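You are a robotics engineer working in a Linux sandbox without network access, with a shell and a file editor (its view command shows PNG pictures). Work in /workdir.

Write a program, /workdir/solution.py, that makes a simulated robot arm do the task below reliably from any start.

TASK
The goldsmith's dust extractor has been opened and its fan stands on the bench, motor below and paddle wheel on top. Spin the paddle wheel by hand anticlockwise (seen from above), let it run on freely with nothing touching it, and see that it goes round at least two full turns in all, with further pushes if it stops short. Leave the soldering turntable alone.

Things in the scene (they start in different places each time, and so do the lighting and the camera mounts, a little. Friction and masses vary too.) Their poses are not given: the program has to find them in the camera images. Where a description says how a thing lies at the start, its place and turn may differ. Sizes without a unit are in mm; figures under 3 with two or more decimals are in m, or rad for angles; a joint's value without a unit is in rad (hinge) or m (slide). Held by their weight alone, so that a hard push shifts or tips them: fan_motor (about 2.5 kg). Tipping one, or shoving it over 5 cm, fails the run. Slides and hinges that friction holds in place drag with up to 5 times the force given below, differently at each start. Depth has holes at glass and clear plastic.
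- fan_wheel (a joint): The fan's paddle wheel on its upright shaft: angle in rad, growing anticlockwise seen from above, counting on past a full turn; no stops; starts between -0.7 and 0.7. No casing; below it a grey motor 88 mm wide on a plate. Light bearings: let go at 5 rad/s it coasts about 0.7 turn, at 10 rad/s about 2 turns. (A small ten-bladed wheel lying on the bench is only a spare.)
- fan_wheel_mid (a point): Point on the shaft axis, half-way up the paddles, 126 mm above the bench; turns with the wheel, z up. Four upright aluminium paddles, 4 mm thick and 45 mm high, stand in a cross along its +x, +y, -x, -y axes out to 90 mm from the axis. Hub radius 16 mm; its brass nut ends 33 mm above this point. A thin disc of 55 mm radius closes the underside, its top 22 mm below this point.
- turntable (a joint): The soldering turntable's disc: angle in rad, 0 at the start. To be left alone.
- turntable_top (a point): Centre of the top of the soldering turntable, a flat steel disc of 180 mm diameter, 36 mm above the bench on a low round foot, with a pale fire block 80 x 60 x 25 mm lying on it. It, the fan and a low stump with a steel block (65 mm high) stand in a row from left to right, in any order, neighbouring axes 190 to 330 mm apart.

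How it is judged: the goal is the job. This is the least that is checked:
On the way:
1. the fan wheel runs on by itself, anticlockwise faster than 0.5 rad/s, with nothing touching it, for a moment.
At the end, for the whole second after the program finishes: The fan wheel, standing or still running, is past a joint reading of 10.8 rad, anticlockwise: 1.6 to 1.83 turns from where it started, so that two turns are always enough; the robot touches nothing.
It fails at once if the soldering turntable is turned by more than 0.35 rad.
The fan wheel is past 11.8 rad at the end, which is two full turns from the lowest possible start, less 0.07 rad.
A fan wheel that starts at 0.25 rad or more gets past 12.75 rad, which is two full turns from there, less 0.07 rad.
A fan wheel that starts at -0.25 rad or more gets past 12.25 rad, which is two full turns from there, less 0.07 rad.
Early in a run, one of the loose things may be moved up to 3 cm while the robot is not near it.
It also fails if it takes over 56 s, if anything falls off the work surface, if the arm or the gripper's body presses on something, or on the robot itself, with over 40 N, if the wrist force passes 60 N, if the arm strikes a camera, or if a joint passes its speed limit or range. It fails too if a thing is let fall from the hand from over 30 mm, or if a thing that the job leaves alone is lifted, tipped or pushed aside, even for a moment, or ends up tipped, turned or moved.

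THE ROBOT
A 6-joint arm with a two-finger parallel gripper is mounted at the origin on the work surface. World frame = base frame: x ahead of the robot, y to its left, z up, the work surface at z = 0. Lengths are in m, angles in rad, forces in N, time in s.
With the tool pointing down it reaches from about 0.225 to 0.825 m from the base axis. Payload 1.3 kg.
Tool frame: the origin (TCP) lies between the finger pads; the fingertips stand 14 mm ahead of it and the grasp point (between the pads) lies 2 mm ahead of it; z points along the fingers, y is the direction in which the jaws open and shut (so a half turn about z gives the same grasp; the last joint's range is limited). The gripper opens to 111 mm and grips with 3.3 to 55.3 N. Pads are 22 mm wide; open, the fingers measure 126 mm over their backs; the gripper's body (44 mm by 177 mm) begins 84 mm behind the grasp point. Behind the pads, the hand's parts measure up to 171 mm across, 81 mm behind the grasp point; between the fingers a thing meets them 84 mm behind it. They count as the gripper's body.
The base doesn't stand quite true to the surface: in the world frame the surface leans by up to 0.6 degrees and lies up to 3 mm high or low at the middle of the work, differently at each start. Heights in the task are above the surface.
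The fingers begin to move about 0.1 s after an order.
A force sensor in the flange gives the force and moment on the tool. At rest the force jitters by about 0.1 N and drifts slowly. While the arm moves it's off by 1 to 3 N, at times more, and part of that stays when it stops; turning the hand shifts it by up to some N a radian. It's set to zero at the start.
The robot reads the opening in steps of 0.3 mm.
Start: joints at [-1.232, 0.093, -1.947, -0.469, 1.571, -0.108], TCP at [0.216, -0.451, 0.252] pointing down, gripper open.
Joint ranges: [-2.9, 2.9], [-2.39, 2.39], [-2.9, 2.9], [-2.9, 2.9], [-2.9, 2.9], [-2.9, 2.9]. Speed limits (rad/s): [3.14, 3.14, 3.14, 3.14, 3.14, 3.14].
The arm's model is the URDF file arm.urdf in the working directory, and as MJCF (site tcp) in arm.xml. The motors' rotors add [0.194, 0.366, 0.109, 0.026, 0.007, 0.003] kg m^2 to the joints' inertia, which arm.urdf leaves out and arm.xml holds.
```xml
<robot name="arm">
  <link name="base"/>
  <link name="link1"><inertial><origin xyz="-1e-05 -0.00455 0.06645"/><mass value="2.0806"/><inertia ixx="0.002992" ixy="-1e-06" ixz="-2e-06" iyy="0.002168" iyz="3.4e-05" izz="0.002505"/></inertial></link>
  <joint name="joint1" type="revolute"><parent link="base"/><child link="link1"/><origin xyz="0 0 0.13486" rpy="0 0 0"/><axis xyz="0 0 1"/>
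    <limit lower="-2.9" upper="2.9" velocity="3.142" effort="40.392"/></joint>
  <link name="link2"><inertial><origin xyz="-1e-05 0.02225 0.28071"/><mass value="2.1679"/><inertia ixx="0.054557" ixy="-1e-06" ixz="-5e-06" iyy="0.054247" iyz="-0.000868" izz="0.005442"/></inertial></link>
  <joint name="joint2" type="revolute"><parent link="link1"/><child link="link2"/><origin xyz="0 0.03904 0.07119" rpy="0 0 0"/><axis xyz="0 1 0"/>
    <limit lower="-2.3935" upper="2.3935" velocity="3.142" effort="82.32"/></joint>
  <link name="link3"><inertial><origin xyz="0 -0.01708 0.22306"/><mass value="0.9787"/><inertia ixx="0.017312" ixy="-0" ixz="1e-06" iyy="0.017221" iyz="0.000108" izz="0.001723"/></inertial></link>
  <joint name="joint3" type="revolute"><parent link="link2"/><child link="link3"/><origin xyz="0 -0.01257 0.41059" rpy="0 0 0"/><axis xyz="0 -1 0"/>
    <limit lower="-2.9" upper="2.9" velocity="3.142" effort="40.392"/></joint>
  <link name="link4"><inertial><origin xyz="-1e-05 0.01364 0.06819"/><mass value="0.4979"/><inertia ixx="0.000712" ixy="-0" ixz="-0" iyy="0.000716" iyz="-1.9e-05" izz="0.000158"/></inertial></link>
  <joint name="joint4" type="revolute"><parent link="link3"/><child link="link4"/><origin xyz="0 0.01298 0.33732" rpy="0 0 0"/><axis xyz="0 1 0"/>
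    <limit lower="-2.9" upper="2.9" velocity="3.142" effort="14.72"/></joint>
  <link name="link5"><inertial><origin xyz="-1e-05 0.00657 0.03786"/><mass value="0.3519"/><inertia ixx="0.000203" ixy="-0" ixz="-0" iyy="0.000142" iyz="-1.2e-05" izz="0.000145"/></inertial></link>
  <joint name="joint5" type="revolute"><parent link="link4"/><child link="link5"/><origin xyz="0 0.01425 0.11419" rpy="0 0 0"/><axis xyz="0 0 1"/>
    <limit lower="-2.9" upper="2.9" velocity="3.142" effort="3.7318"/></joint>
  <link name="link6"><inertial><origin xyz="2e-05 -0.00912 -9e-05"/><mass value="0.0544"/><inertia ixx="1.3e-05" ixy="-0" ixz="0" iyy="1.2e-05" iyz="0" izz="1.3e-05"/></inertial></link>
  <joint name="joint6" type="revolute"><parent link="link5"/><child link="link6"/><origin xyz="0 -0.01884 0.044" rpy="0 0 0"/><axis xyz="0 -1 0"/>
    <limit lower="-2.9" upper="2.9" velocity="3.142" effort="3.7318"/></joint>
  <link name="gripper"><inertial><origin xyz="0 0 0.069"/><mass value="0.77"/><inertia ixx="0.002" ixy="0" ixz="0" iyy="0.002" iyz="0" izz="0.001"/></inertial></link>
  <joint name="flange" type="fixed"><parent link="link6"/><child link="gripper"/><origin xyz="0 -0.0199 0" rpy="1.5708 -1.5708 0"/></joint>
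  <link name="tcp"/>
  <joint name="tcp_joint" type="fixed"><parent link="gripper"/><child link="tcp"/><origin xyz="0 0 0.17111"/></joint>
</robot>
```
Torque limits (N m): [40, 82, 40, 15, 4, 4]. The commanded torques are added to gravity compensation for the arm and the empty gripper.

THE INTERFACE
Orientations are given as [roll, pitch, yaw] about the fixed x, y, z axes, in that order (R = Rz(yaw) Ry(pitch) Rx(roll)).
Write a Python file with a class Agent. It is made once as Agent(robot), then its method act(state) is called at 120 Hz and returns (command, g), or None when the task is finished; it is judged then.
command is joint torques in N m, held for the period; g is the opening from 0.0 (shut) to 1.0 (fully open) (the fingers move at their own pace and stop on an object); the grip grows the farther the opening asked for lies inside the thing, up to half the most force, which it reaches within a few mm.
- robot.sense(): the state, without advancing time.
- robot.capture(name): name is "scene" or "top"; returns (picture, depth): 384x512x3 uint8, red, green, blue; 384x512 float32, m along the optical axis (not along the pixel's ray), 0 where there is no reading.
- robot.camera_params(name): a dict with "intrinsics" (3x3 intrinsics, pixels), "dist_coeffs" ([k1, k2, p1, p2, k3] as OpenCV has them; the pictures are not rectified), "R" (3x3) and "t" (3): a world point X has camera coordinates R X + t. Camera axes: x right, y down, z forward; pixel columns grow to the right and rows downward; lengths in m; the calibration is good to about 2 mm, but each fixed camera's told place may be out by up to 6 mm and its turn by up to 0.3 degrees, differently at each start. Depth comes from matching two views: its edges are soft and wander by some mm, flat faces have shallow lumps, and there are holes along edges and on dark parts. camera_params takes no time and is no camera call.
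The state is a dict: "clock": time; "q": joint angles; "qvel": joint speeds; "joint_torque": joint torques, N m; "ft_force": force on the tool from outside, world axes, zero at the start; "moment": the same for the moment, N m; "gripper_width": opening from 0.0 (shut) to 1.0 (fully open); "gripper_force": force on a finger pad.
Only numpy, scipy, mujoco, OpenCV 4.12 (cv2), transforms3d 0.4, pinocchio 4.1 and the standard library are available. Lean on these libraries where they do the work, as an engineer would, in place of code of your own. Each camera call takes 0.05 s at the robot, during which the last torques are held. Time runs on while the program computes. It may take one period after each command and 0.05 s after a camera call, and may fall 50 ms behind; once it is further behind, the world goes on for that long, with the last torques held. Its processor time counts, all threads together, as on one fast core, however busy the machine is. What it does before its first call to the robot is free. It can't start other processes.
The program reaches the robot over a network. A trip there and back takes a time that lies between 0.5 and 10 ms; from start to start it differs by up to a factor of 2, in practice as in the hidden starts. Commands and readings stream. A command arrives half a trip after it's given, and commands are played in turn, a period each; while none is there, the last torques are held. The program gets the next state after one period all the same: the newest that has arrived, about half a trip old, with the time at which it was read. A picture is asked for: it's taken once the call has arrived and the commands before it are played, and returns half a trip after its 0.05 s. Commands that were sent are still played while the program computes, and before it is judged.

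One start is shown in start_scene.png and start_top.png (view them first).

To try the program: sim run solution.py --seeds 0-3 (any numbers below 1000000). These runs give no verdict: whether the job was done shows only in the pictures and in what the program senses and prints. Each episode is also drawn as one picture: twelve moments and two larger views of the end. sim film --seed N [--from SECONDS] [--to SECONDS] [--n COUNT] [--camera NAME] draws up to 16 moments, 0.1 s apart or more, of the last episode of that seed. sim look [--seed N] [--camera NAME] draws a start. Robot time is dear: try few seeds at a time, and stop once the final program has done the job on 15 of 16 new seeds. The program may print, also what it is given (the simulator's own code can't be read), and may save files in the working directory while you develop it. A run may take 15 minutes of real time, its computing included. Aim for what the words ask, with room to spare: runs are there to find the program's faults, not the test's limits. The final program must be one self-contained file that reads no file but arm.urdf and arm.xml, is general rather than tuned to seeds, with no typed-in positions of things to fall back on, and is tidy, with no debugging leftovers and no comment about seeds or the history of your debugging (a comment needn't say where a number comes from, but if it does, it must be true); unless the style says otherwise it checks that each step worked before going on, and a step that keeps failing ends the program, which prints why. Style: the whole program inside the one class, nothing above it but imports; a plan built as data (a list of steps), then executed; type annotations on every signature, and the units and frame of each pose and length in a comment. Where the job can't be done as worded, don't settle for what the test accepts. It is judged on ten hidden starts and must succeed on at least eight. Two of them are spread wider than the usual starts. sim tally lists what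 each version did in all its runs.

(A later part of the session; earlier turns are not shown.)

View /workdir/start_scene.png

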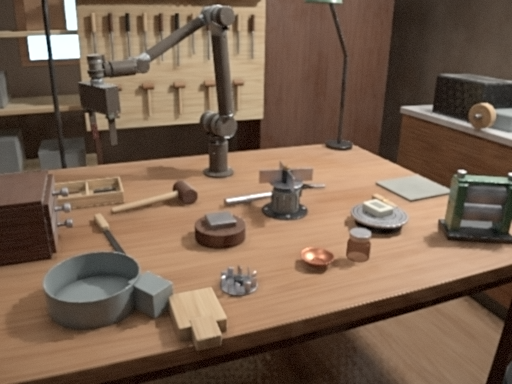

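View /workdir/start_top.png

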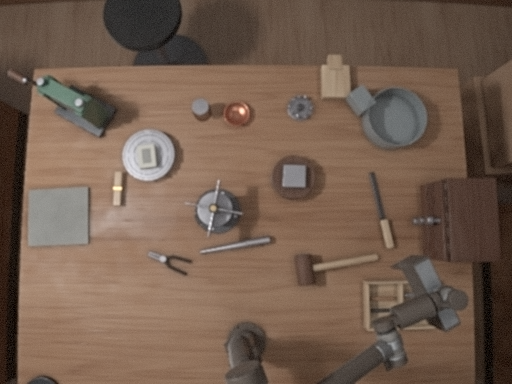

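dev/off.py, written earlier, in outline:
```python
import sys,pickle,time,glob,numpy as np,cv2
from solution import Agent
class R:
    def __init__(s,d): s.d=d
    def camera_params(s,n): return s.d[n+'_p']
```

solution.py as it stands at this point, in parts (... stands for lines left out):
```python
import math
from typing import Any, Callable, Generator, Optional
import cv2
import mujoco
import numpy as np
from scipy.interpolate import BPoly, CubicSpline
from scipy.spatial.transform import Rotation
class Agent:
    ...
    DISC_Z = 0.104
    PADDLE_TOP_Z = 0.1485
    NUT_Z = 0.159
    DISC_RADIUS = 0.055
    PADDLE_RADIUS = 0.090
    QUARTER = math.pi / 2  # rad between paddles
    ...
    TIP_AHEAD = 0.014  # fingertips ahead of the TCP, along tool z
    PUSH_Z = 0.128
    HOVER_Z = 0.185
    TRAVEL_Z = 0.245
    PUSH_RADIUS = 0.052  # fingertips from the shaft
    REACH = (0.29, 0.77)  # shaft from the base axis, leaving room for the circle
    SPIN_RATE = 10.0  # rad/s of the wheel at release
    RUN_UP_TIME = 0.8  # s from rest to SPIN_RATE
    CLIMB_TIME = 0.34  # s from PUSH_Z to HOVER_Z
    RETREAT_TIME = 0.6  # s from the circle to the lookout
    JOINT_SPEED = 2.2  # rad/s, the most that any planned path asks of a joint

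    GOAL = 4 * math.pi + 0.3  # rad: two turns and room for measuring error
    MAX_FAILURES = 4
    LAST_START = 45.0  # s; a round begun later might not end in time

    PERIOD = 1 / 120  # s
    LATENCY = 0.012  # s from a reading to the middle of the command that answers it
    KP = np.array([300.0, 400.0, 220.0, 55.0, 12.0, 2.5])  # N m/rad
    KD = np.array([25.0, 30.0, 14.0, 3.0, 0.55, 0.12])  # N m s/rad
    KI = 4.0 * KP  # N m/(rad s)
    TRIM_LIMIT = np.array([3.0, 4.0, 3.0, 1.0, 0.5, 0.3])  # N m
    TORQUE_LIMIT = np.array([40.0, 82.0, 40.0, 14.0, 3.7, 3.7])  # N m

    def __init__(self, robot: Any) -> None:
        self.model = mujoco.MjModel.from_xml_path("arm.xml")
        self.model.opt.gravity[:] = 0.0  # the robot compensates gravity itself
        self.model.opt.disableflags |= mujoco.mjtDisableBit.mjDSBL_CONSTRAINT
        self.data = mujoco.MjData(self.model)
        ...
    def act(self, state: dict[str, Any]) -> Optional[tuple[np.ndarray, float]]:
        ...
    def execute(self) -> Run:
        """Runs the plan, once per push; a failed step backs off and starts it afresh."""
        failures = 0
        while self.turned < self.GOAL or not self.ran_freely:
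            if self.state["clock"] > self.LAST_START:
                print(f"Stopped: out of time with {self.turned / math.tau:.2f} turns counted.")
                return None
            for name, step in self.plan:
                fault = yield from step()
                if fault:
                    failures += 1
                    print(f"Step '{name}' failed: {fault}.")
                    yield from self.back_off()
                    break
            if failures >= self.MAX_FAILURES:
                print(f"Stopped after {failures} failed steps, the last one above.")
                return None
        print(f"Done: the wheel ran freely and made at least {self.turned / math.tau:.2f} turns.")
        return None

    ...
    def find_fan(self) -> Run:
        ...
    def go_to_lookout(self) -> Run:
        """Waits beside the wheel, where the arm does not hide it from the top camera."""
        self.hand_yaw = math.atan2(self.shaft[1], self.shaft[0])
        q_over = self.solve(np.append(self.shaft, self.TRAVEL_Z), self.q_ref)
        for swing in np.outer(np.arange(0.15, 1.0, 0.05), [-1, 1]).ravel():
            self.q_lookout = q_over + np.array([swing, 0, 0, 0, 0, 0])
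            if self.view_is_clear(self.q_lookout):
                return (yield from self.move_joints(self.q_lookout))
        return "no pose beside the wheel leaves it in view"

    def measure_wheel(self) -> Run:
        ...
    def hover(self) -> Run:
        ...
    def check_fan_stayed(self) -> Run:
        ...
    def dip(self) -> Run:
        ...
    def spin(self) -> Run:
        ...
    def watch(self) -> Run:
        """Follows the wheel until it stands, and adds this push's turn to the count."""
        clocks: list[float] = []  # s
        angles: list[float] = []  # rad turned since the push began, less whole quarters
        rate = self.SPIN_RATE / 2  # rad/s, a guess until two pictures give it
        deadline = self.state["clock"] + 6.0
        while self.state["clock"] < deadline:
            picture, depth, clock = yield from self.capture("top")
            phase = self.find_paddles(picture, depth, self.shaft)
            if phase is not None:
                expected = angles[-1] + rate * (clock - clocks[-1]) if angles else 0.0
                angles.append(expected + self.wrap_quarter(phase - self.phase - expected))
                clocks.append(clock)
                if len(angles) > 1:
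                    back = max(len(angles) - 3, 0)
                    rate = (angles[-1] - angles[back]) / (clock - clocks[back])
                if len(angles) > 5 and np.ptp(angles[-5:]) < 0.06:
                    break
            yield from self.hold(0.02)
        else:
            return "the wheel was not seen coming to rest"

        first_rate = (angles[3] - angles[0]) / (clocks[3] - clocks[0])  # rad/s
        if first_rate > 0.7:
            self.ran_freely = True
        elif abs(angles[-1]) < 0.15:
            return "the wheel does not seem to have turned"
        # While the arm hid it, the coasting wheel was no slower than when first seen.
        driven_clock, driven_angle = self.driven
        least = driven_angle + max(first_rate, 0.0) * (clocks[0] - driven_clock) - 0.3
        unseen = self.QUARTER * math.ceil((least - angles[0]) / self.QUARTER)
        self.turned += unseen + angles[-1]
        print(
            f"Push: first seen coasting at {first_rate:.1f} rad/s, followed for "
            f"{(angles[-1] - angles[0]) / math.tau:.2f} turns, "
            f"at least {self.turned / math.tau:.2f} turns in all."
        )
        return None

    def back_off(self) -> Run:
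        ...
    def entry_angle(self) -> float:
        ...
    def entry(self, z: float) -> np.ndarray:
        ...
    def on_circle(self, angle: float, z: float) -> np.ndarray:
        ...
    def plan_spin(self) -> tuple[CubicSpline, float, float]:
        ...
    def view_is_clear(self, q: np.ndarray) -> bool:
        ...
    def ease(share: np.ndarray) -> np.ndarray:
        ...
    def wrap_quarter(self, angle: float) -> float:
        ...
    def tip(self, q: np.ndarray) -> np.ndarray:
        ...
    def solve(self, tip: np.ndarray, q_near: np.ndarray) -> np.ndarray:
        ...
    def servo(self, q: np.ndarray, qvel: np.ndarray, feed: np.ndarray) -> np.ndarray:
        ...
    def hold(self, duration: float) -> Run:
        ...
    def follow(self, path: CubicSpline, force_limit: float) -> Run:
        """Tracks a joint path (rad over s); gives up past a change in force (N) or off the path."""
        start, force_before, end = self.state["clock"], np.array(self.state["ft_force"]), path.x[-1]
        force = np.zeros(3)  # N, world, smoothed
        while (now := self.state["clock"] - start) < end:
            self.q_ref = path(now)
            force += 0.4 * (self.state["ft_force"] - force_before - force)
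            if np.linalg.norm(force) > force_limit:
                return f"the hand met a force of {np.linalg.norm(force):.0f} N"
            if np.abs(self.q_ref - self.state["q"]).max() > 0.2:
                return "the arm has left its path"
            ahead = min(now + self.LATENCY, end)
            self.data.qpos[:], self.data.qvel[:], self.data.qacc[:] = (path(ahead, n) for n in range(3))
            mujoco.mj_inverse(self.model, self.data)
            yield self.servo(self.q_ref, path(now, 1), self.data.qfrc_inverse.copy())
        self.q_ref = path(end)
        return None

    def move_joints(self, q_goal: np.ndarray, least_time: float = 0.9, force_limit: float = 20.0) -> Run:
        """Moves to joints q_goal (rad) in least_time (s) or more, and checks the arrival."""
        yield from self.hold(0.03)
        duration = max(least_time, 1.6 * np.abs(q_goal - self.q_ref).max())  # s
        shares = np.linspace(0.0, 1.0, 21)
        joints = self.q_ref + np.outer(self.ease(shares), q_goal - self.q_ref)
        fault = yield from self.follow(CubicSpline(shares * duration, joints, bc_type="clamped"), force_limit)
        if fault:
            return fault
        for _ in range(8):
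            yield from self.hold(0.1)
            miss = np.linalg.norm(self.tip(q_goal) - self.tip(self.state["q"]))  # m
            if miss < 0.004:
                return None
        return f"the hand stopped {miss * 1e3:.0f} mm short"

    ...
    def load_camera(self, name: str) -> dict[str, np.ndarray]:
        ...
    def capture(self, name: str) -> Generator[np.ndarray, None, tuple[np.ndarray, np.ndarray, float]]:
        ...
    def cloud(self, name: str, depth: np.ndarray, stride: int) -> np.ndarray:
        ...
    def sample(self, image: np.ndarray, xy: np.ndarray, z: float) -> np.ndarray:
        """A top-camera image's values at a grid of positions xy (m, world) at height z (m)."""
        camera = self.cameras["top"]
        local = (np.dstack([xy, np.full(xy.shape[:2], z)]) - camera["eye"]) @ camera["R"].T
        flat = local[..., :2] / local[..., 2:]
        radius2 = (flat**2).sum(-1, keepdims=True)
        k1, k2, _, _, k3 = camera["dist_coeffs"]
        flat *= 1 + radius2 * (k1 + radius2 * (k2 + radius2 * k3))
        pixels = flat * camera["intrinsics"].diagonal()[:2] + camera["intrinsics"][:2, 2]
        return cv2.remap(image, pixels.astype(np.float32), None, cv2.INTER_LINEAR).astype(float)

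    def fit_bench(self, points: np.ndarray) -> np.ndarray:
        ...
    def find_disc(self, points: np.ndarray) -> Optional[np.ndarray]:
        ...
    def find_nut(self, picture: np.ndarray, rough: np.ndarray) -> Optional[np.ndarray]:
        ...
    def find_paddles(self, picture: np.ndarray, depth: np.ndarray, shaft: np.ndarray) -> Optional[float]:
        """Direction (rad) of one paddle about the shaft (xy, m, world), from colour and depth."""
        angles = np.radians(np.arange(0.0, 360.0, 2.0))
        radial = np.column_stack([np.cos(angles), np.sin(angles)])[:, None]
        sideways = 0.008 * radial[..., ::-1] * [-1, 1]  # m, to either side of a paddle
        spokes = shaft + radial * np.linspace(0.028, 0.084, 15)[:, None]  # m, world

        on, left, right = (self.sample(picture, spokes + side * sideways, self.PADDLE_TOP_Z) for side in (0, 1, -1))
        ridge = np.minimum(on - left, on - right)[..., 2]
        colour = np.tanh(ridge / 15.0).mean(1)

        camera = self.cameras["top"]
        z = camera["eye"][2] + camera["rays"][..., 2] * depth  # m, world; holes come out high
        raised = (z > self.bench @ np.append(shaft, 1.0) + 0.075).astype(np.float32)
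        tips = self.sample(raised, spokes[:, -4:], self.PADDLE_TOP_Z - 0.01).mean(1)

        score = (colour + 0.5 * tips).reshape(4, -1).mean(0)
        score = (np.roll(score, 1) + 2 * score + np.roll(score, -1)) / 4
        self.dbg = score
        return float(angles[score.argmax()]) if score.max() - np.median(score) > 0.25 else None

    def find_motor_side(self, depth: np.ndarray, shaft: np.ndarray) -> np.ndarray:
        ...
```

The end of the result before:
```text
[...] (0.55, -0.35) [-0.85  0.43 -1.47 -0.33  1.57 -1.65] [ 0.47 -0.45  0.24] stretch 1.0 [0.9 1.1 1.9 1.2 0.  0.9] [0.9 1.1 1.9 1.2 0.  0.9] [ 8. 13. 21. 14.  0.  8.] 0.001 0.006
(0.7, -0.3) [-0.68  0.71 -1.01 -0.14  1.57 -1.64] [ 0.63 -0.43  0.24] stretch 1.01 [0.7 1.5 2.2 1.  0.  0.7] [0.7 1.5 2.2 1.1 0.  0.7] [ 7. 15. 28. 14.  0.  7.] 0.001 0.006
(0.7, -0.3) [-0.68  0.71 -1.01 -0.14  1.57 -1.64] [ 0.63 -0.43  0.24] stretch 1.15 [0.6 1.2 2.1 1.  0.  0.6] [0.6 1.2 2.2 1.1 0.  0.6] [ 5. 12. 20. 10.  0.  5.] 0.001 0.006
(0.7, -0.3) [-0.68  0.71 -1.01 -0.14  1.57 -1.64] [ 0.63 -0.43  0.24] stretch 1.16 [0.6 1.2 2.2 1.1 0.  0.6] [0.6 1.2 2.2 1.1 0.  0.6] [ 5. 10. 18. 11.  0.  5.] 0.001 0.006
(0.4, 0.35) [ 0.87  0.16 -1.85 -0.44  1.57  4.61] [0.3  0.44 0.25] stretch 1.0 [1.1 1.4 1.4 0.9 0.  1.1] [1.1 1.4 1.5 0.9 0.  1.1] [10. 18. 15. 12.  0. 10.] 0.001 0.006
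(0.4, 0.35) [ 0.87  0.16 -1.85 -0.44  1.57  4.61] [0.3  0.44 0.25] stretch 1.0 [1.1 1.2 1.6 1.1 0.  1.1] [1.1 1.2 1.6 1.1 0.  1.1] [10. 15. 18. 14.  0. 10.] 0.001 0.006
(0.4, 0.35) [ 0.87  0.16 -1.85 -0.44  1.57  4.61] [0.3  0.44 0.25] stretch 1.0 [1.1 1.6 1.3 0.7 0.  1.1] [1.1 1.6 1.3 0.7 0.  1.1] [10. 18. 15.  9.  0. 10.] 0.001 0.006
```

```bash
cd /workdir; python3 - <<'E'
s=open('solution.py').read()
s=s.replace("""        q_over = self.solve(np.append(self.shaft, self.TRAVEL_Z), self.q_ref)
""","""        q_facing = np.append(self.hand_yaw, self.q_ref[1:])
        q_over = self.solve(np.append(self.shaft, self.TRAVEL_Z), q_facing)
""").replace("        self.dbg = score\n","")
open('solution.py','w').write(s)
E
cat > dev/tail.py <<'E'

import pickle, os
Base=Agent
class Agent(Base):
    def __init__(s,robot):
        s.log=[];s.frames=[];s.marks=[]
        Base.__init__(s,robot)
        def wrap(n,f):
            def g():
                t=s.state['clock'];r=yield from f();s.marks.append((n,t,s.state['clock'],s.shaft.copy(),s.phase,s.driven,s.turned));return r
            return g
        s.plan=[(n,wrap(n,f)) for n,f in s.plan]
    def capture(s,name):
        r=yield from Base.capture(s,name)
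        s.frames.append((name,)+r+(s.state['clock'],))
        return r
    def act(s,st):
        r=Base.act(s,st)
        if r is None:
            tag="%03d_%03d"%(s.shaft[0]*1e3,s.shaft[1]*1e3)
            pickle.dump(dict(log=s.log,frames=s.frames,marks=s.marks,top_p=s.robot.camera_params('top'),scene_p=s.robot.camera_params('scene'),s=st,bench=s.bench),open(f'/workdir/dev/r_{tag}.pkl','wb'))
            print('saved',tag)
        else: s.log.append(np.r_[st['clock'],st['q'],s.q_ref,st['qvel'],r[0],st['ft_force'],st['gripper_width'],st['joint_torque']])
        return r
E
cat solution.py dev/tail.py > dev/logged.py; sim run dev/logged.py --seeds 0; ls pics dev
```

```text
seed 0: ran (22.29 s, 0.05 s of it while the program computed)
  peaks (forces smoothed over 0.04 s; joint_speed as a share of its limit): {'wrist_N': 3.04, 'joint_speed': 0.37}
  printed:
    Step 'go to the lookout' failed: the hand stopped 5 mm short.
    Step 'go to the lookout' failed: the hand stopped 6 mm short.
    Step 'go to the lookout' failed: the hand stopped 6 mm short.
    Step 'go to the lookout' failed: the hand stopped 6 mm short.
    Stopped after 4 failed steps, the last one above.
    saved 664_-96
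seed 0 drawn, picture: /workdir/pics/film_5_0.png
1 run
dev:
d0.pkl
d1.pkl
d2.pkl
d3.pkl
grab.py
logged.py
off.py
r_664_-96.pkl
tail.py
v.png
viz.py
viz2.py

pics:
film_5_0.png
```

```bash
cd /workdir; python3 -c "import matplotlib" ; cat > dev/pl.py <<'E'
import sys,pickle,numpy as np,cv2
def plot(t,ys,title,w=900,h=170):
    im=np.full((h,w,3),255,np.uint8);lo=min(y.min() for y in ys);hi=max(y.max() for y in ys)+1e-9
    X=(t-t[0])/(t[-1]-t[0])*(w-1)
    y0=int((hi)/(hi-lo)*(h-1));cv2.line(im,(0,y0),(w,y0),(200,200,200))
    for s in range(int(t[0])+1,int(t[-1])+1): x=int((s-t[0])/(t[-1]-t[0])*(w-1));cv2.line(im,(x,0),(x,h),(225,225,225))
    for y,c in zip(ys,[(200,0,0),(0,0,220),(0,150,0),(0,0,0)]): cv2.polylines(im,[np.c_[X,(hi-y)/(hi-lo)*(h-1)].astype(np.int32)],0,c)
    cv2.putText(im,f"{title} [{lo:.4f},{hi:.4f}]",(5,14),0,.5,(0,0,0));im[-1]=0;return im
if __name__=="__main__":
    d=pickle.load(open(sys.argv[1],'rb'));L=np.array(d['log']);L=L[(L[:,0]>float(sys.argv[2]))&(L[:,0]<float(sys.argv[3]))];t=L[:,0]
    for m in d['marks']: print(m)
    rows=[np.hstack([plot(t,[L[:,7+j]-L[:,1+j]],f'err{j+1}',600),plot(t,[L[:,13+j]],f'vel{j+1}',600),plot(t,[L[:,19+j]],f'tau{j+1}',600)]) for j in range(6)]
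    rows.append(plot(t,[L[:,25+j] for j in range(3)],'F',1800))
    cv2.imwrite('dev/v.png',np.vstack(rows))
E
python3 dev/pl.py dev/r_664_-96.pkl 0 8
```

View /workdir/dev/v.png

```text
('find the fan', 0.05, 0.3167, array([ 0.664, -0.08 ]), 0.0, (0.0, 0.0), 0.0)
('go to the lookout', 0.3167, 3.625, array([ 0.664, -0.08 ]), 0.0, (0.0, 0.0), 0.0)
('find the fan', 6.4667, 6.7333, array([ 0.664, -0.096]), 0.0, (0.0, 0.0), 0.0)
('go to the lookout', 6.7333, 8.475, array([ 0.664, -0.096]), 0.0, (0.0, 0.0), 0.0)
('find the fan', 11.3083, 11.5833, array([ 0.664, -0.096]), 0.0, (0.0, 0.0), 0.0)
('go to the lookout', 11.5833, 13.3167, array([ 0.664, -0.096]), 0.0, (0.0, 0.0), 0.0)
('find the fan', 16.15, 16.4167, array([ 0.664, -0.096]), 0.0, (0.0, 0.0), 0.0)
('go to the lookout', 16.4167, 18.15, array([ 0.664, -0.096]), 0.0, (0.0, 0.0), 0.0)
Traceback (most recent call last):
  File "<string>", line 1, in <module>
    import matplotlib
ModuleNotFoundError: No module named 'matplotlib'
```

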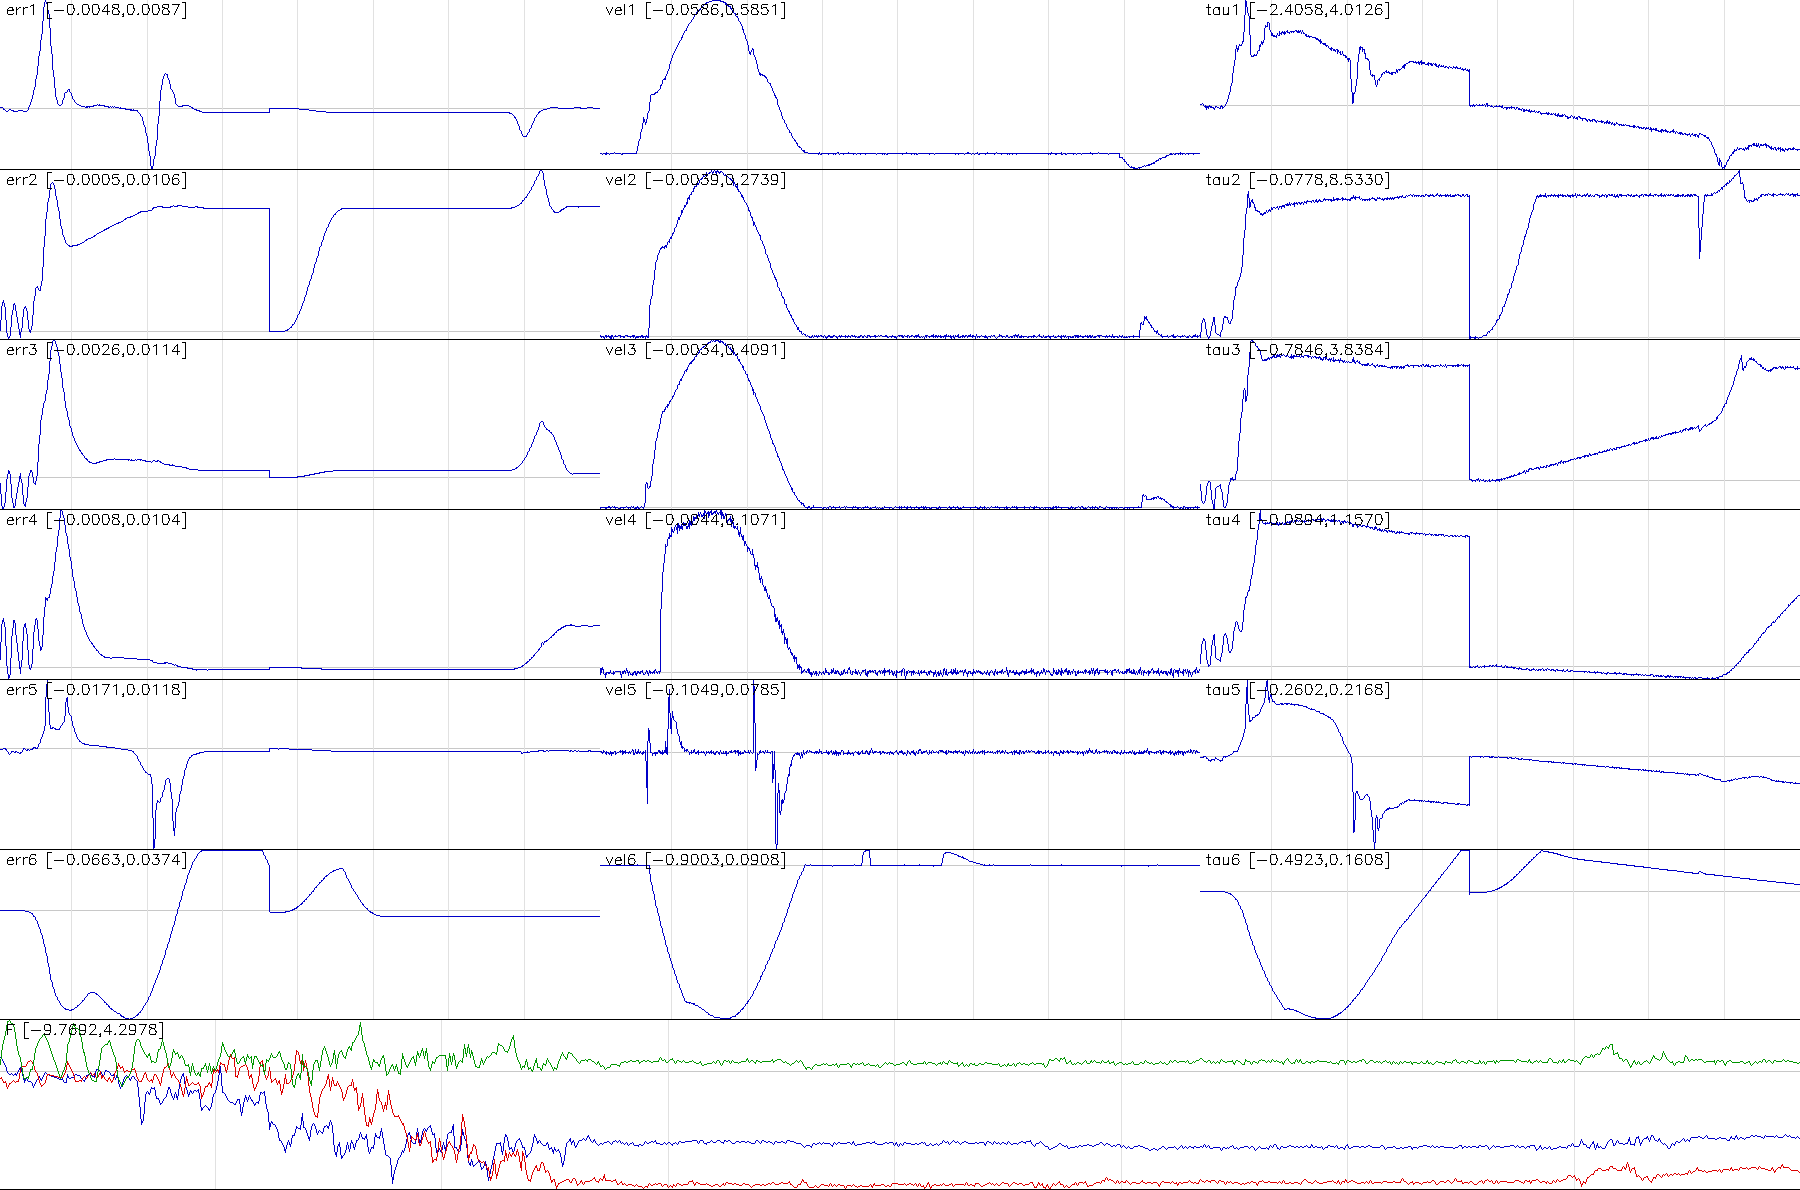

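```bash
cd /workdir; python3 - <<'E'
s=open('solution.py').read()
s=s.replace("""    TRIM_LIMIT = np.array([3.0, 4.0, 3.0, 1.0, 0.5, 0.3])  # N m
""","""    TRIM_LIMIT = np.array([6.0, 14.0, 8.0, 3.0, 1.0, 0.8])  # N m
    DRY_FRICTION = np.array([1.5, 4.0, 2.2, 0.8, 0.0, 0.2])  # N m
    VISCOUS_FRICTION = np.array([1.0, 1.0, 1.0, 0.3, 0.0, 0.3])  # N m s/rad
""")
s=s.replace("""            yield self.servo(self.q_ref, path(now, 1), self.data.qfrc_inverse.copy())
""","""            friction = self.DRY_FRICTION * np.tanh(self.data.qvel / 0.03) + self.VISCOUS_FRICTION * self.data.qvel
            yield self.servo(self.q_ref, path(now, 1), self.data.qfrc_inverse + friction)
""")
open('solution.py','w').write(s)
E
rm dev/r_*; cat solution.py dev/tail.py > dev/logged.py; sim run dev/logged.py --seeds 0-1; ls dev
```

```text
seed 0: ran (17.0 s, 0.05 s of it while the program computed)
  peaks (forces smoothed over 0.04 s; joint_speed as a share of its limit): {'wrist_N': 7.48, 'joint_speed': 0.61}
  printed:
    Step 'measure the wheel' failed: the fan has moved.
    Push: first seen coasting at 7.6 rad/s, followed for 1.83 turns, at least 3.63 turns in all.
    Done: the wheel ran freely and made at least 3.63 turns.
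    saved 663_-97
seed 1: ran (12.04 s, 0.15 s of it while the program computed)
  peaks (forces smoothed over 0.04 s; joint_speed as a share of its limit): {'wrist_N': 8.14, 'joint_speed': 0.52}
  printed:
    Push: first seen coasting at 5.7 rad/s, followed for 1.02 turns, at least 2.41 turns in all.
    Done: the wheel ran freely and made at least 2.41 turns.
    saved 457_-169
seed 0 drawn, picture: /workdir/pics/film_7_0.png
seed 1 drawn, picture: /workdir/pics/film_7_1.png
2 run
d0.pkl
d1.pkl
d2.pkl
d3.pkl
grab.py
logged.py
off.py
pl.py
r_457_-169.pkl
r_663_-97.pkl
tail.py
v.png
viz.py
viz2.py
```

View /workdir/pics/film_7_0.png

```bash
cd /workdir; python3 dev/pl.py dev/r_457_-169.pkl 4.5 10; cat > dev/tr.py <<'E'
import sys,pickle,numpy as np,cv2
sys.path.insert(0,'dev');from off import *
def go(f,draw=None):
    d=pickle.load(open(f,'rb'));a=Agent(R(d));a.bench=d['bench'];out=[]
    for m in d['marks']:
        if m[0]!='watch it coast': continue
        sh,ph0=m[3],m[4];fr=[x for x in d['frames'] if x[0]=='top' and m[1]<=x[3]<=m[2]]
        ph=[a.find_paddles(x[1],x[2],sh) for x in fr];t=np.array([x[3] for x in fr])
        print(f,'driven',np.round(m[5],2),'none',sum(p is None for p in ph),'dt',np.diff(t).mean().round(3),np.diff(t).max().round(3),'t0',t[0])
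        ok=[p is not None for p in ph];p=np.array([x for x in ph if x is not None])
        print(' rate',(((np.diff(p)+.2)%(np.pi/2)-.2)/np.diff(t[ok])).round(1))
        for x,p in list(zip(fr,ph))[:24]:
            g=0.001*np.moveaxis(np.mgrid[-110:110,-110:110],0,-1)
            im=a.sample(x[1],sh+g,a.PADDLE_TOP_Z).astype(np.uint8)[...,::-1].copy()
            if p is not None:
                for k in range(4): cv2.circle(im,(int(110+98*np.sin(p+k*np.pi/2)),int(110+98*np.cos(p+k*np.pi/2))),3,(0,255,0),-1)
            cv2.circle(im,(110,110),2,(0,0,255),-1);out.append(im)
    return out
if __name__=="__main__":
    o=sum([go(f) for f in sys.argv[1:]],[])
    o+=[o[0]*0]*(-len(o)%8)
    cv2.imwrite('dev/t.png',np.vstack([np.hstack(o[i:i+8]) for i in range(0,len(o),8)]))
E
python3 dev/tr.py dev/r_*
```

View /workdir/dev/v.png

View /workdir/dev/t.png

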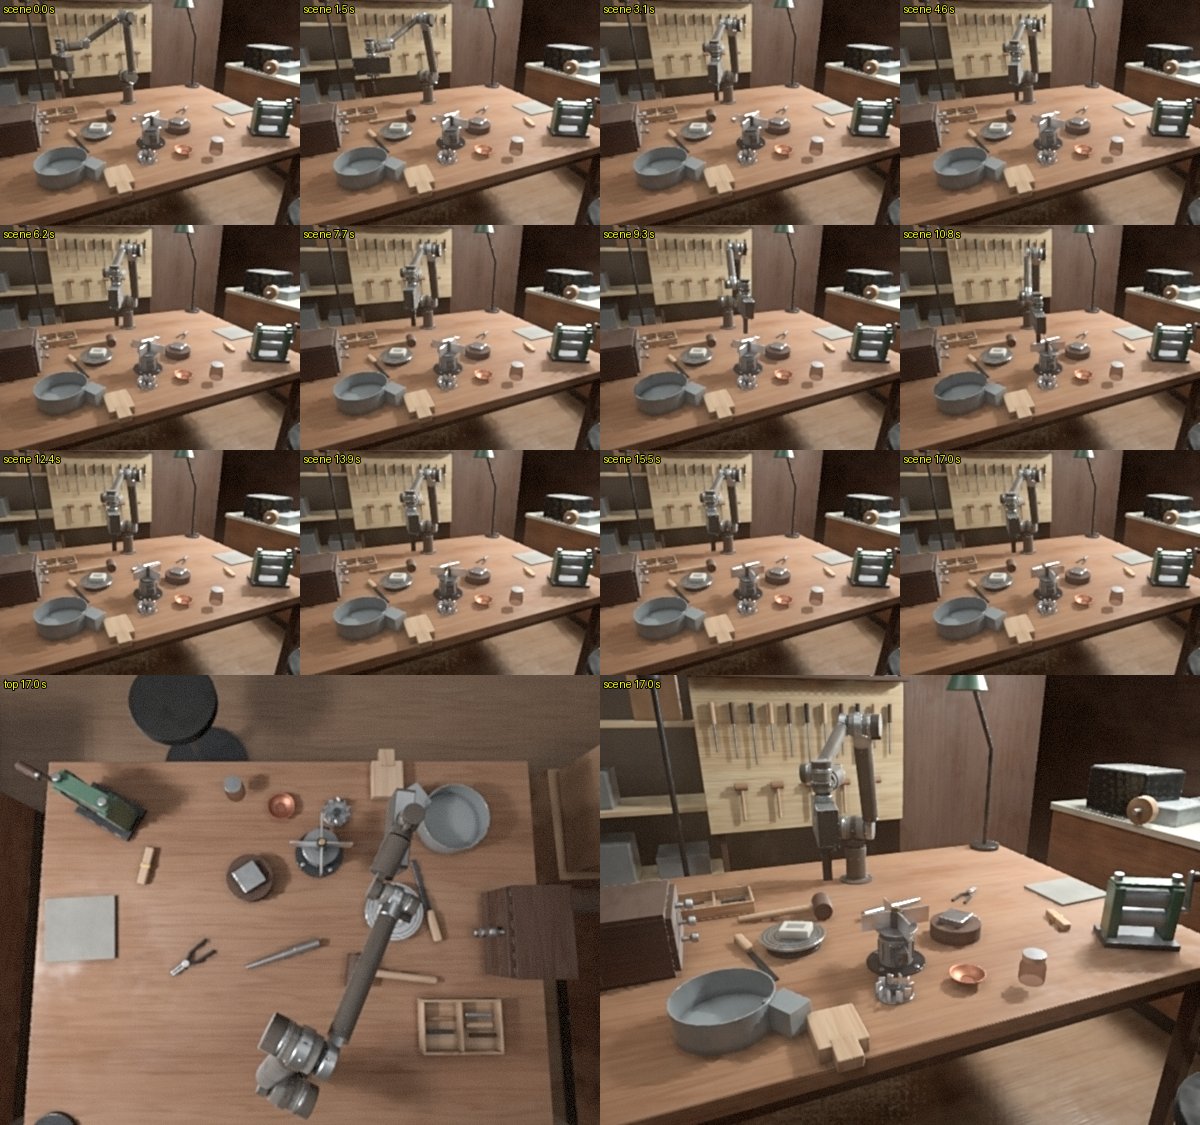

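```text
('find the fan', 0.0583, 0.325, array([ 0.432, -0.16 ]), 0.0, (0.0, 0.0), 0.0)
('go to the lookout', 0.325, 2.9917, array([ 0.432, -0.16 ]), 0.0, (0.0, 0.0), 0.0)
('measure the wheel', 2.9917, 3.7, array([ 0.457, -0.169]), 0.4537856055185257, (0.0, 0.0), 0.0)
('hover over a gap', 3.7, 4.7333, array([ 0.457, -0.169]), 0.4537856055185257, (0.0, 0.0), 0.0)
('check that the fan has stayed', 4.7333, 4.8, array([ 0.457, -0.169]), 0.4537856055185257, (0.0, 0.0), 0.0)
('dip between the paddles', 4.8, 6.1417, array([ 0.457, -0.169]), 0.4537856055185257, (0.0, 0.0), 0.0)
('spin and let go', 6.1417, 7.9833, array([ 0.457, -0.169]), 0.4537856055185257, (7.0417, 3.2146018366025517), 0.0)
('watch it coast', 7.9833, 10.65, array([ 0.457, -0.169]), 0.4537856055185257, (7.0417, 3.2146018366025517), 15.14945790731078)
dev/r_457_-169.pkl driven [7.04 3.21] none 0 dt 0.093 0.1 t0 7.9917
 rate [6.1 5.7 5.3 5.  4.9 4.2 4.2 3.8 3.4 3.4 3.4 2.4 2.3 2.3 2.3 1.9 1.5 1.4
 1.5 0.8 1.1 0.4 0.8 0.4 0.  0.4 0.  0. ]
dev/r_663_-97.pkl driven [11.13  3.21] none 0 dt 0.094 0.1 t0 12.0833
 rate [8.  7.7 7.2 6.9 6.5 6.3 6.1 5.7 5.3 5.7 4.2 4.6 4.6 4.2 3.8 3.4 3.4 3.
 3.1 2.7 2.7 2.3 2.3 1.7 1.9 1.5 1.9 1.  1.1 1.1 0.8 0.7 0.4 0.8 0.4 0.
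 0.  0. ]
```

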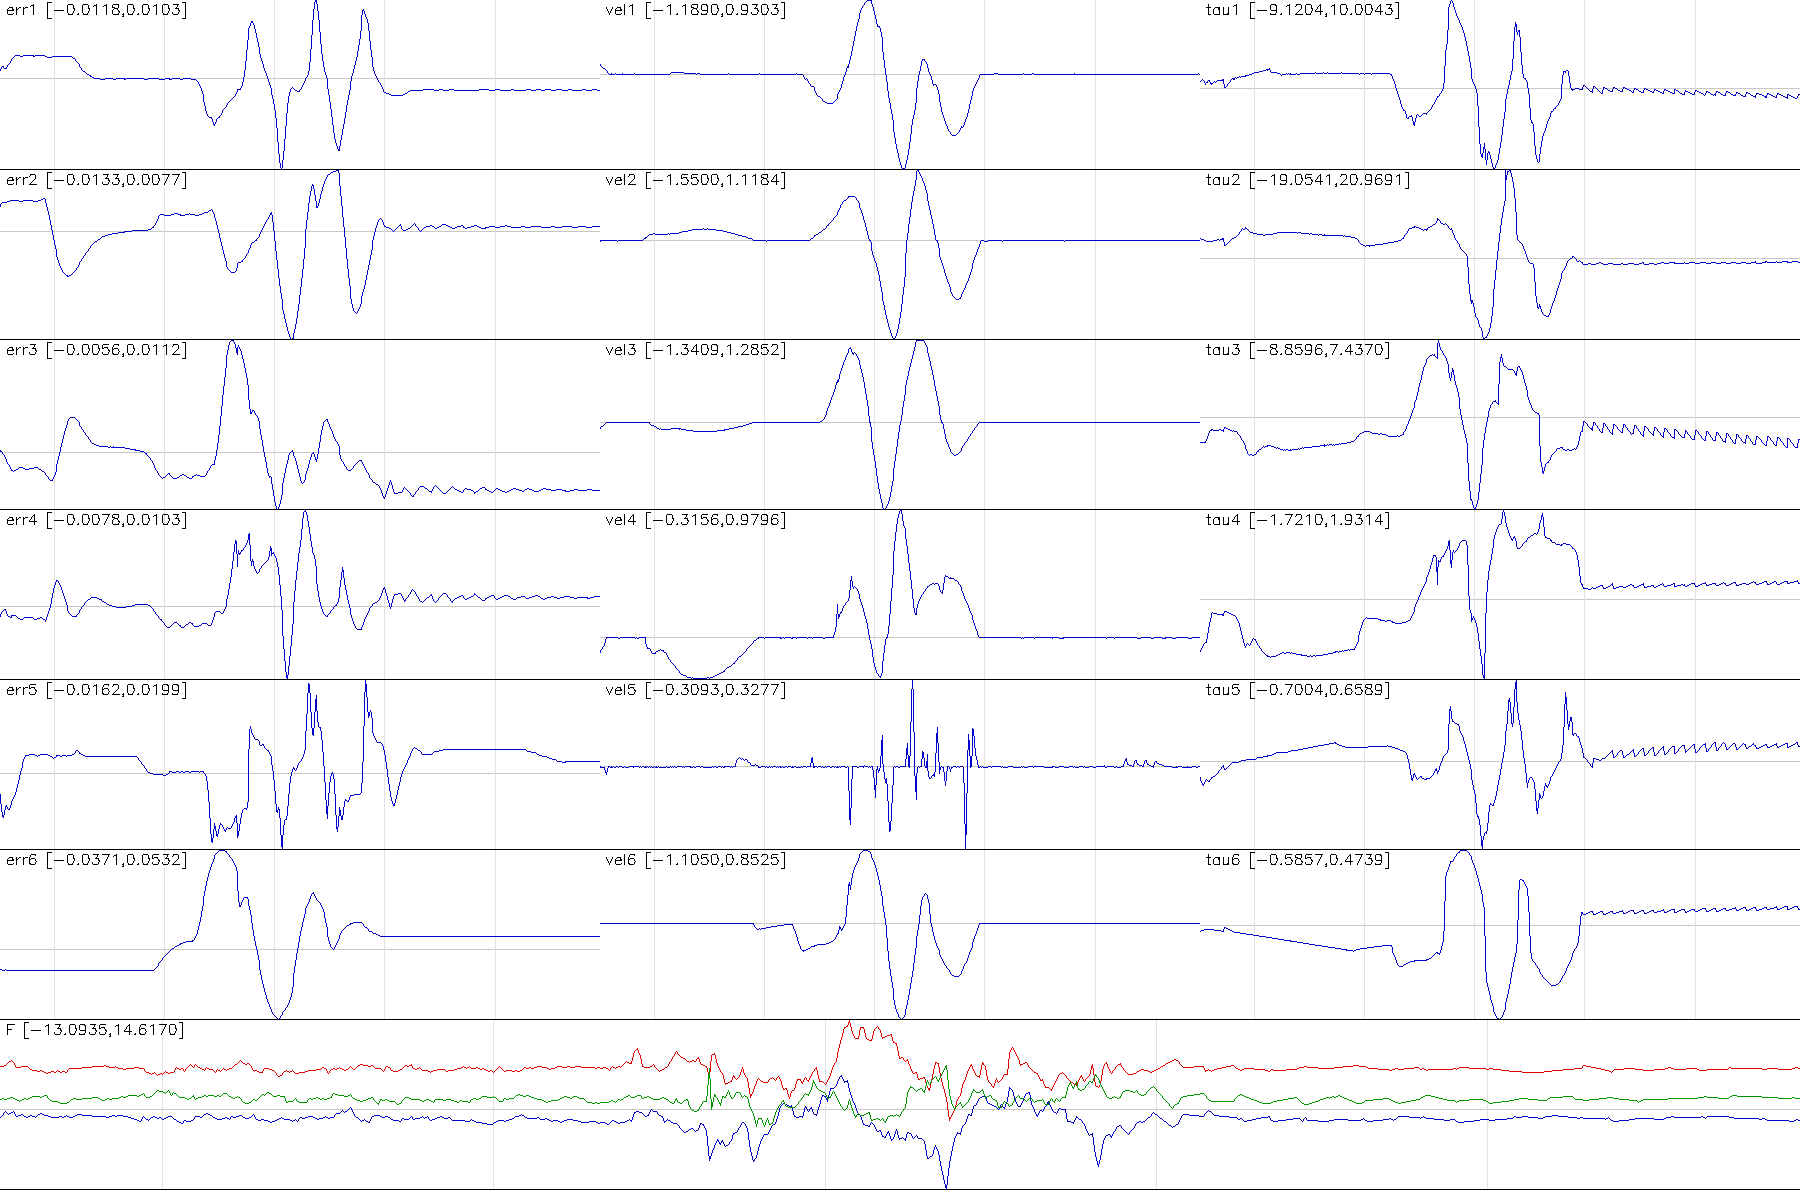

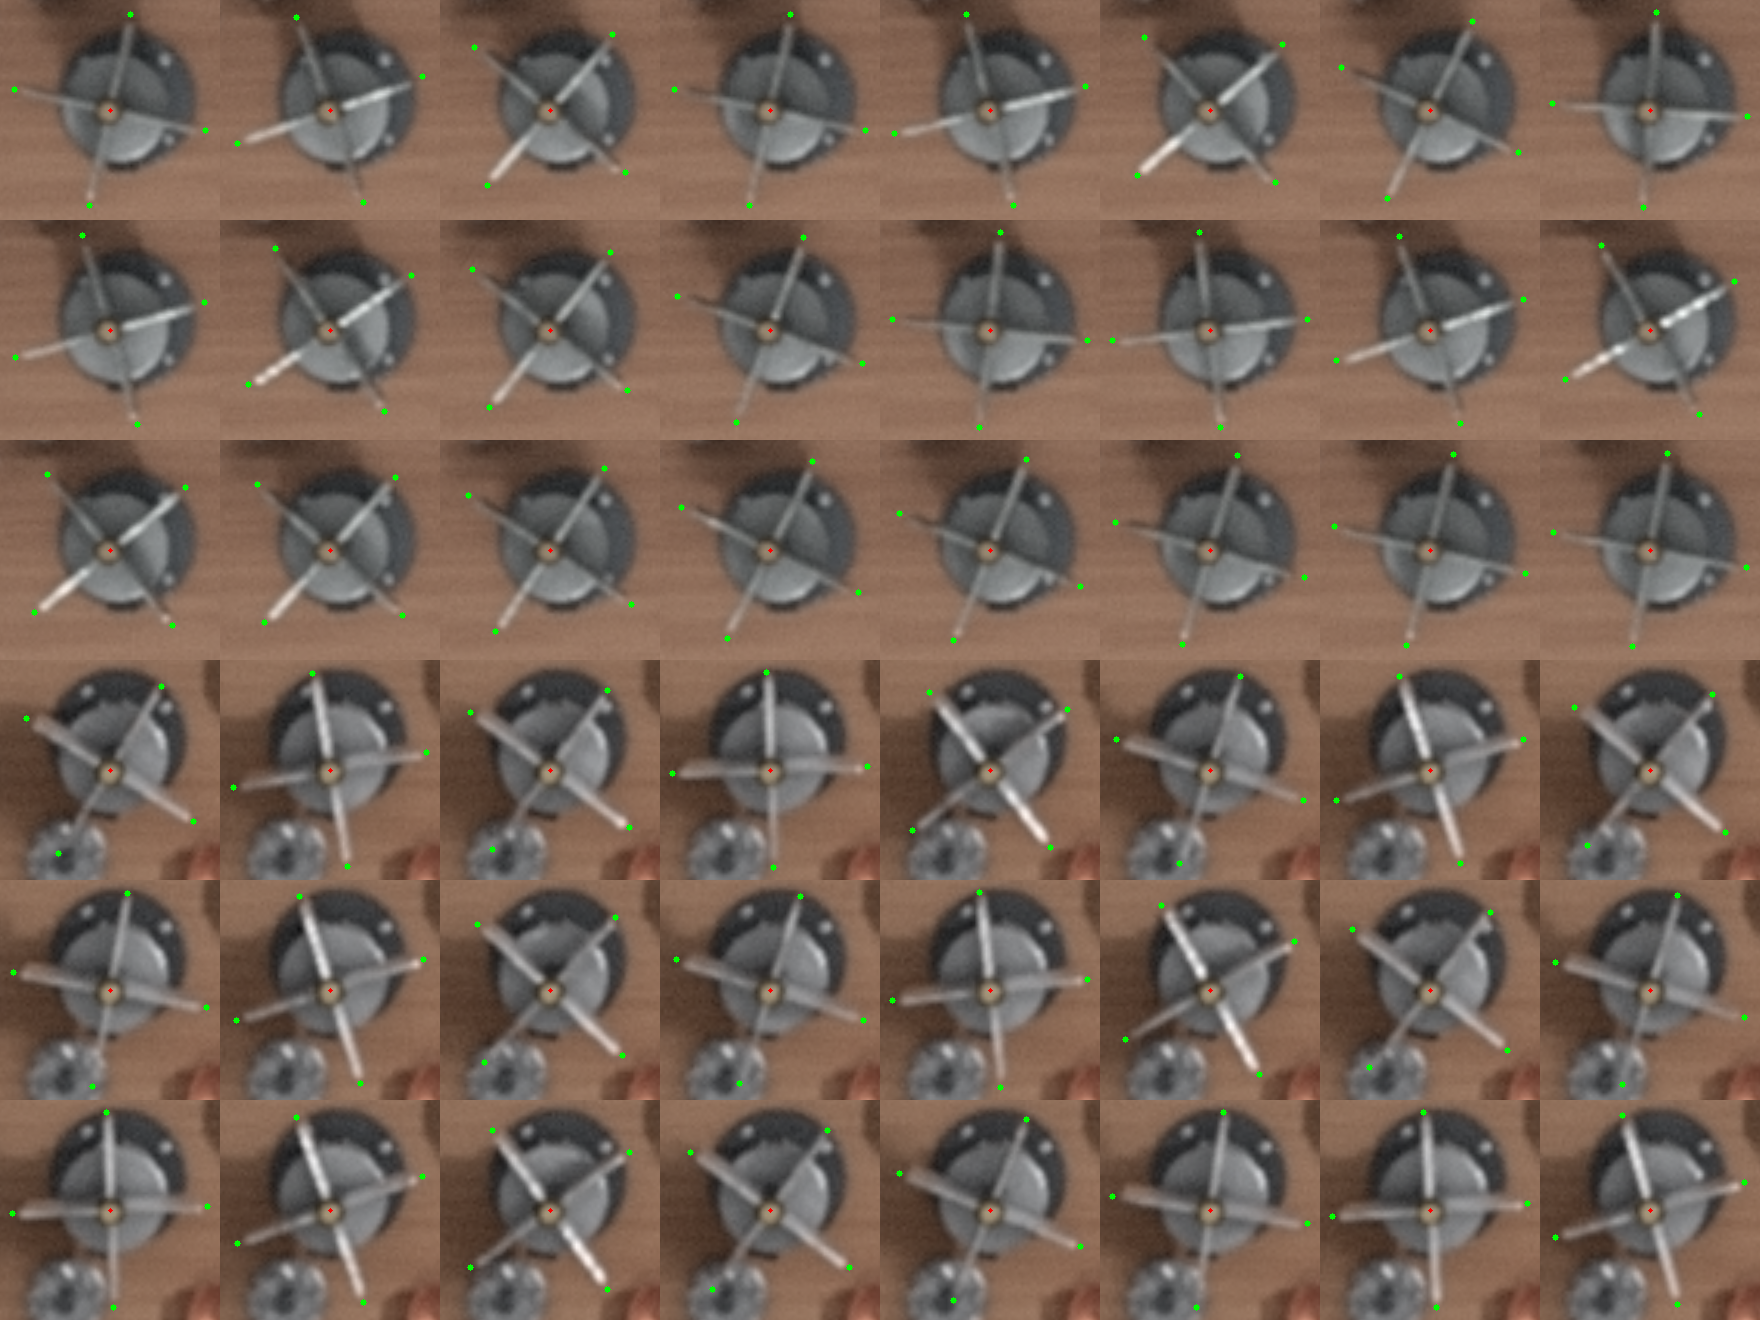

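```bash
cd /workdir; python3 - <<'E'
s=open('solution.py').read()
def rep(a,b):
    global s
    assert s.count(a)==1,a
    s=s.replace(a,b)
rep("""    MAX_FAILURES = 4
    LAST_START = 45.0""","""    MAX_FAILURES = 4  # of any one step
    LAST_START = 40.0""")
rep("        failures = 0\n","        failures = {name: 0 for name, _ in self.plan}\n")
rep("""                    failures += 1
""","""                    failures[name] += 1
""")
rep("""                    yield from self.back_off()
                    break
            if failures >= self.MAX_FAILURES:
                print(f"Stopped after {failures} failed steps, the last one above.")
                return None
""","""                    yield from self.back_off()
                    if failures[name] == self.MAX_FAILURES:
                        print(f"Stopped: '{name}' keeps failing: {fault}.")
                        return None
                    break
""")
rep("""        else:
            return "the wheel was not seen coming to rest"
""","""        if len(angles) <= 5:
            return "the paddles could not be followed"
""")
rep("Follows the wheel until it stands, and","Follows the wheel until it stands (6 s at most), and")
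rep("force_limit: float = 20.0","force_limit: float = 30.0")
rep("miss < 0.004","miss < 0.005")
rep("""        local = (np.dstack([xy, np.full(xy.shape[:2], z)]) - camera["eye"]) @ camera["R"].T
        flat = local[..., :2] / local[..., 2:]
        radius2 = (flat**2).sum(-1, keepdims=True)
        k1, k2, _, _, k3 = camera["dist_coeffs"]
        flat *= 1 + radius2 * (k1 + radius2 * (k2 + radius2 * k3))
        pixels = flat * camera["intrinsics"].diagonal()[:2] + camera["intrinsics"][:2, 2]
        return cv2.remap(image, pixels.astype(np.float32), None, cv2.INTER_LINEAR).astype(float)
""","""        points = np.dstack([xy, np.full(xy.shape[:2], z)]).reshape(-1, 3)  # m, world
        rotation, _ = cv2.Rodrigues(camera["R"])
        pixels, _ = cv2.projectPoints(points, rotation, camera["t"], camera["intrinsics"], camera["dist_coeffs"])
        return cv2.remap(image, pixels.reshape(xy.shape).astype(np.float32), None, cv2.INTER_LINEAR).astype(float)
""")
open('solution.py','w').write(s)
E
cat > dev/reach.py <<'E'
import sys;sys.path.insert(0,'dev');from off import *
d=pickle.load(open('dev/d0.pkl','rb'));a=Agent(R(d));q0=a.q_ref.copy()
im,dep=d['top'][0];t=time.time();a.find_paddles(im,dep,np.array([.46,-.17]));print(time.time()-t)
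for r in (.29,.33,.4,.6,.72,.75,.77,.79,.81):
  o=[]
  for az in np.arange(-.9,.91,.15):
    for ph in np.arange(0,1.57,.2):
      a.q_ref=q0;a.shaft=r*np.array([np.cos(az),np.sin(az)]);a.phase=ph
      g=a.go_to_lookout();next(g)
      a.q_ref=a.solve(a.entry(a.PUSH_Z),a.q_lookout)
      p,cs,ca=a.plan_spin();T=np.linspace(0,p.x[-1],200);P=np.array([a.tip(q).copy() for q in p(T)]);rr=np.hypot(*P[:,:2].T)
      o.append([cs/a.RUN_UP_TIME,np.abs(p(T,1)).max(),np.abs(p(T,2)).max(),np.abs(p(T)).max(),rr.max(),-rr.min(),abs(a.q_lookout[0]-az),p(T)[:,2].max()])
  print(r,np.max(o,0).round(2))
E
python3 dev/reach.py
cat > dev/sumr.py <<'E'
import sys;sys.path.insert(0,'dev');from off import *
for f in sys.argv[1:]:
    d=pickle.load(open(f,'rb'));a=Agent(R(d));a.bench=d['bench'];L=np.array(d['log']);s=f[6:-4]+' '
    top=[x for x in d['frames'] if x[0]=='top']
    for m in d['marks']:
        l=L[(L[:,0]>=m[1])&(L[:,0]<=m[2])]
        if m[0].startswith('spin'):
            l=l[l[:,0]<m[5][0]+.2];P=np.array([a.tip(q).copy() for q in l[:,1:7]]);r=np.linalg.norm(P[:,:2]-m[3],axis=1);z=P[l[:,0]<m[5][0],2]
            s+=f'| r {r.min()*1e3:.0f}-{r.max()*1e3:.0f} z {z.min()*1e3:.0f}-{z.max()*1e3:.0f} '
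            l=L[(L[:,0]>=m[1])&(L[:,0]<=m[2])];s+=f'Fspin {np.linalg.norm(l[:,25:28]-l[0,25:28],axis=1).max():.0f} '
        if m[0].startswith('dip'): s+=f'Fdip {np.linalg.norm(l[:,25:28]-l[0,25:28],axis=1).max():.1f} '
        if m[0].startswith('go'): s+=f'Fgo {np.linalg.norm(l[:,25:28]-l[0,25:28],axis=1).max():.0f} '
        if m[0].startswith('watch'):
            fr=[x for x in top if m[1]<=x[3]<=m[2]];ph=[a.find_paddles(x[1],x[2],m[3]) for x in fr];t=np.array([x[3] for x,p in zip(fr,ph) if p is not None]);p=np.array([x for x in ph if x is not None])
            u=np.r_[0,np.cumsum((np.diff(p)+.2)%(np.pi/2)-.2)];k=max(len(u)-4,5);c=np.polyfit(t[:k]-t[0],u[:k],3)
            s+=f'lost {len(ph)-len(p)}/{len(ph)} resid {np.abs(np.polyval(c,t[:k]-t[0])-u[:k]).max():.2f} wrel {np.polyval(np.polyder(c),m[5][0]+.16-t[0]):.1f} fanshift {np.linalg.norm(a.find_nut(fr[-1][1],m[3])-m[3])*1e3:.0f}mm '
    sc=[x for x in d['frames'] if x[0]=='scene'][-2:];s+=f'mark {np.linalg.norm(a.find_motor_side(sc[0][2],m[3])-a.find_motor_side(sc[1][2],m[3]))*1e3:.1f}'
    print(s,'r',np.linalg.norm(m[3]).round(2))
E
python3 dev/sumr.py dev/r_*
```

```text
0.002542734146118164
0.29 [ 1.36  2.22 28.32  2.75  0.35 -0.24  0.69 -2.36]
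0.33 [ 1.17  2.22 28.49  2.68  0.39 -0.28  0.61 -2.3 ]
0.4 [ 1.    2.09 24.76  2.53  0.46 -0.35  0.53 -2.13]
0.6 [ 1.    1.78 19.66  1.98  0.66 -0.55  0.34 -1.52]
0.72 [ 1.02  2.2  23.52  1.9   0.78 -0.67  0.32 -1.01]
0.75 [ 1.13  2.21 26.94  1.84  0.81 -0.7   0.27 -0.83]
0.77 [ 1.22  2.21 29.04  1.84  0.83 -0.72  0.27 -0.69]
0.79 [ 1.36  2.21 27.88  1.84  0.85 -0.74  0.27 -0.51]
0.81 [ 1.64  2.21 27.18  1.84  0.87 -0.76  0.27 -0.23]
457_-169 Fgo 7 Fdip 1.9 | r 50-61 z 122-131 Fspin 14 lost 0/29 resid 0.04 wrel 9.5 fanshift 1mm mark 1.5 r 0.49
663_-97 Fgo 12 Fgo 1 Fdip 2.3 | r 50-63 z 119-132 Fspin 11 lost 0/39 resid 0.05 wrel 11.1 fanshift 0mm mark 2.0 r 0.67
```

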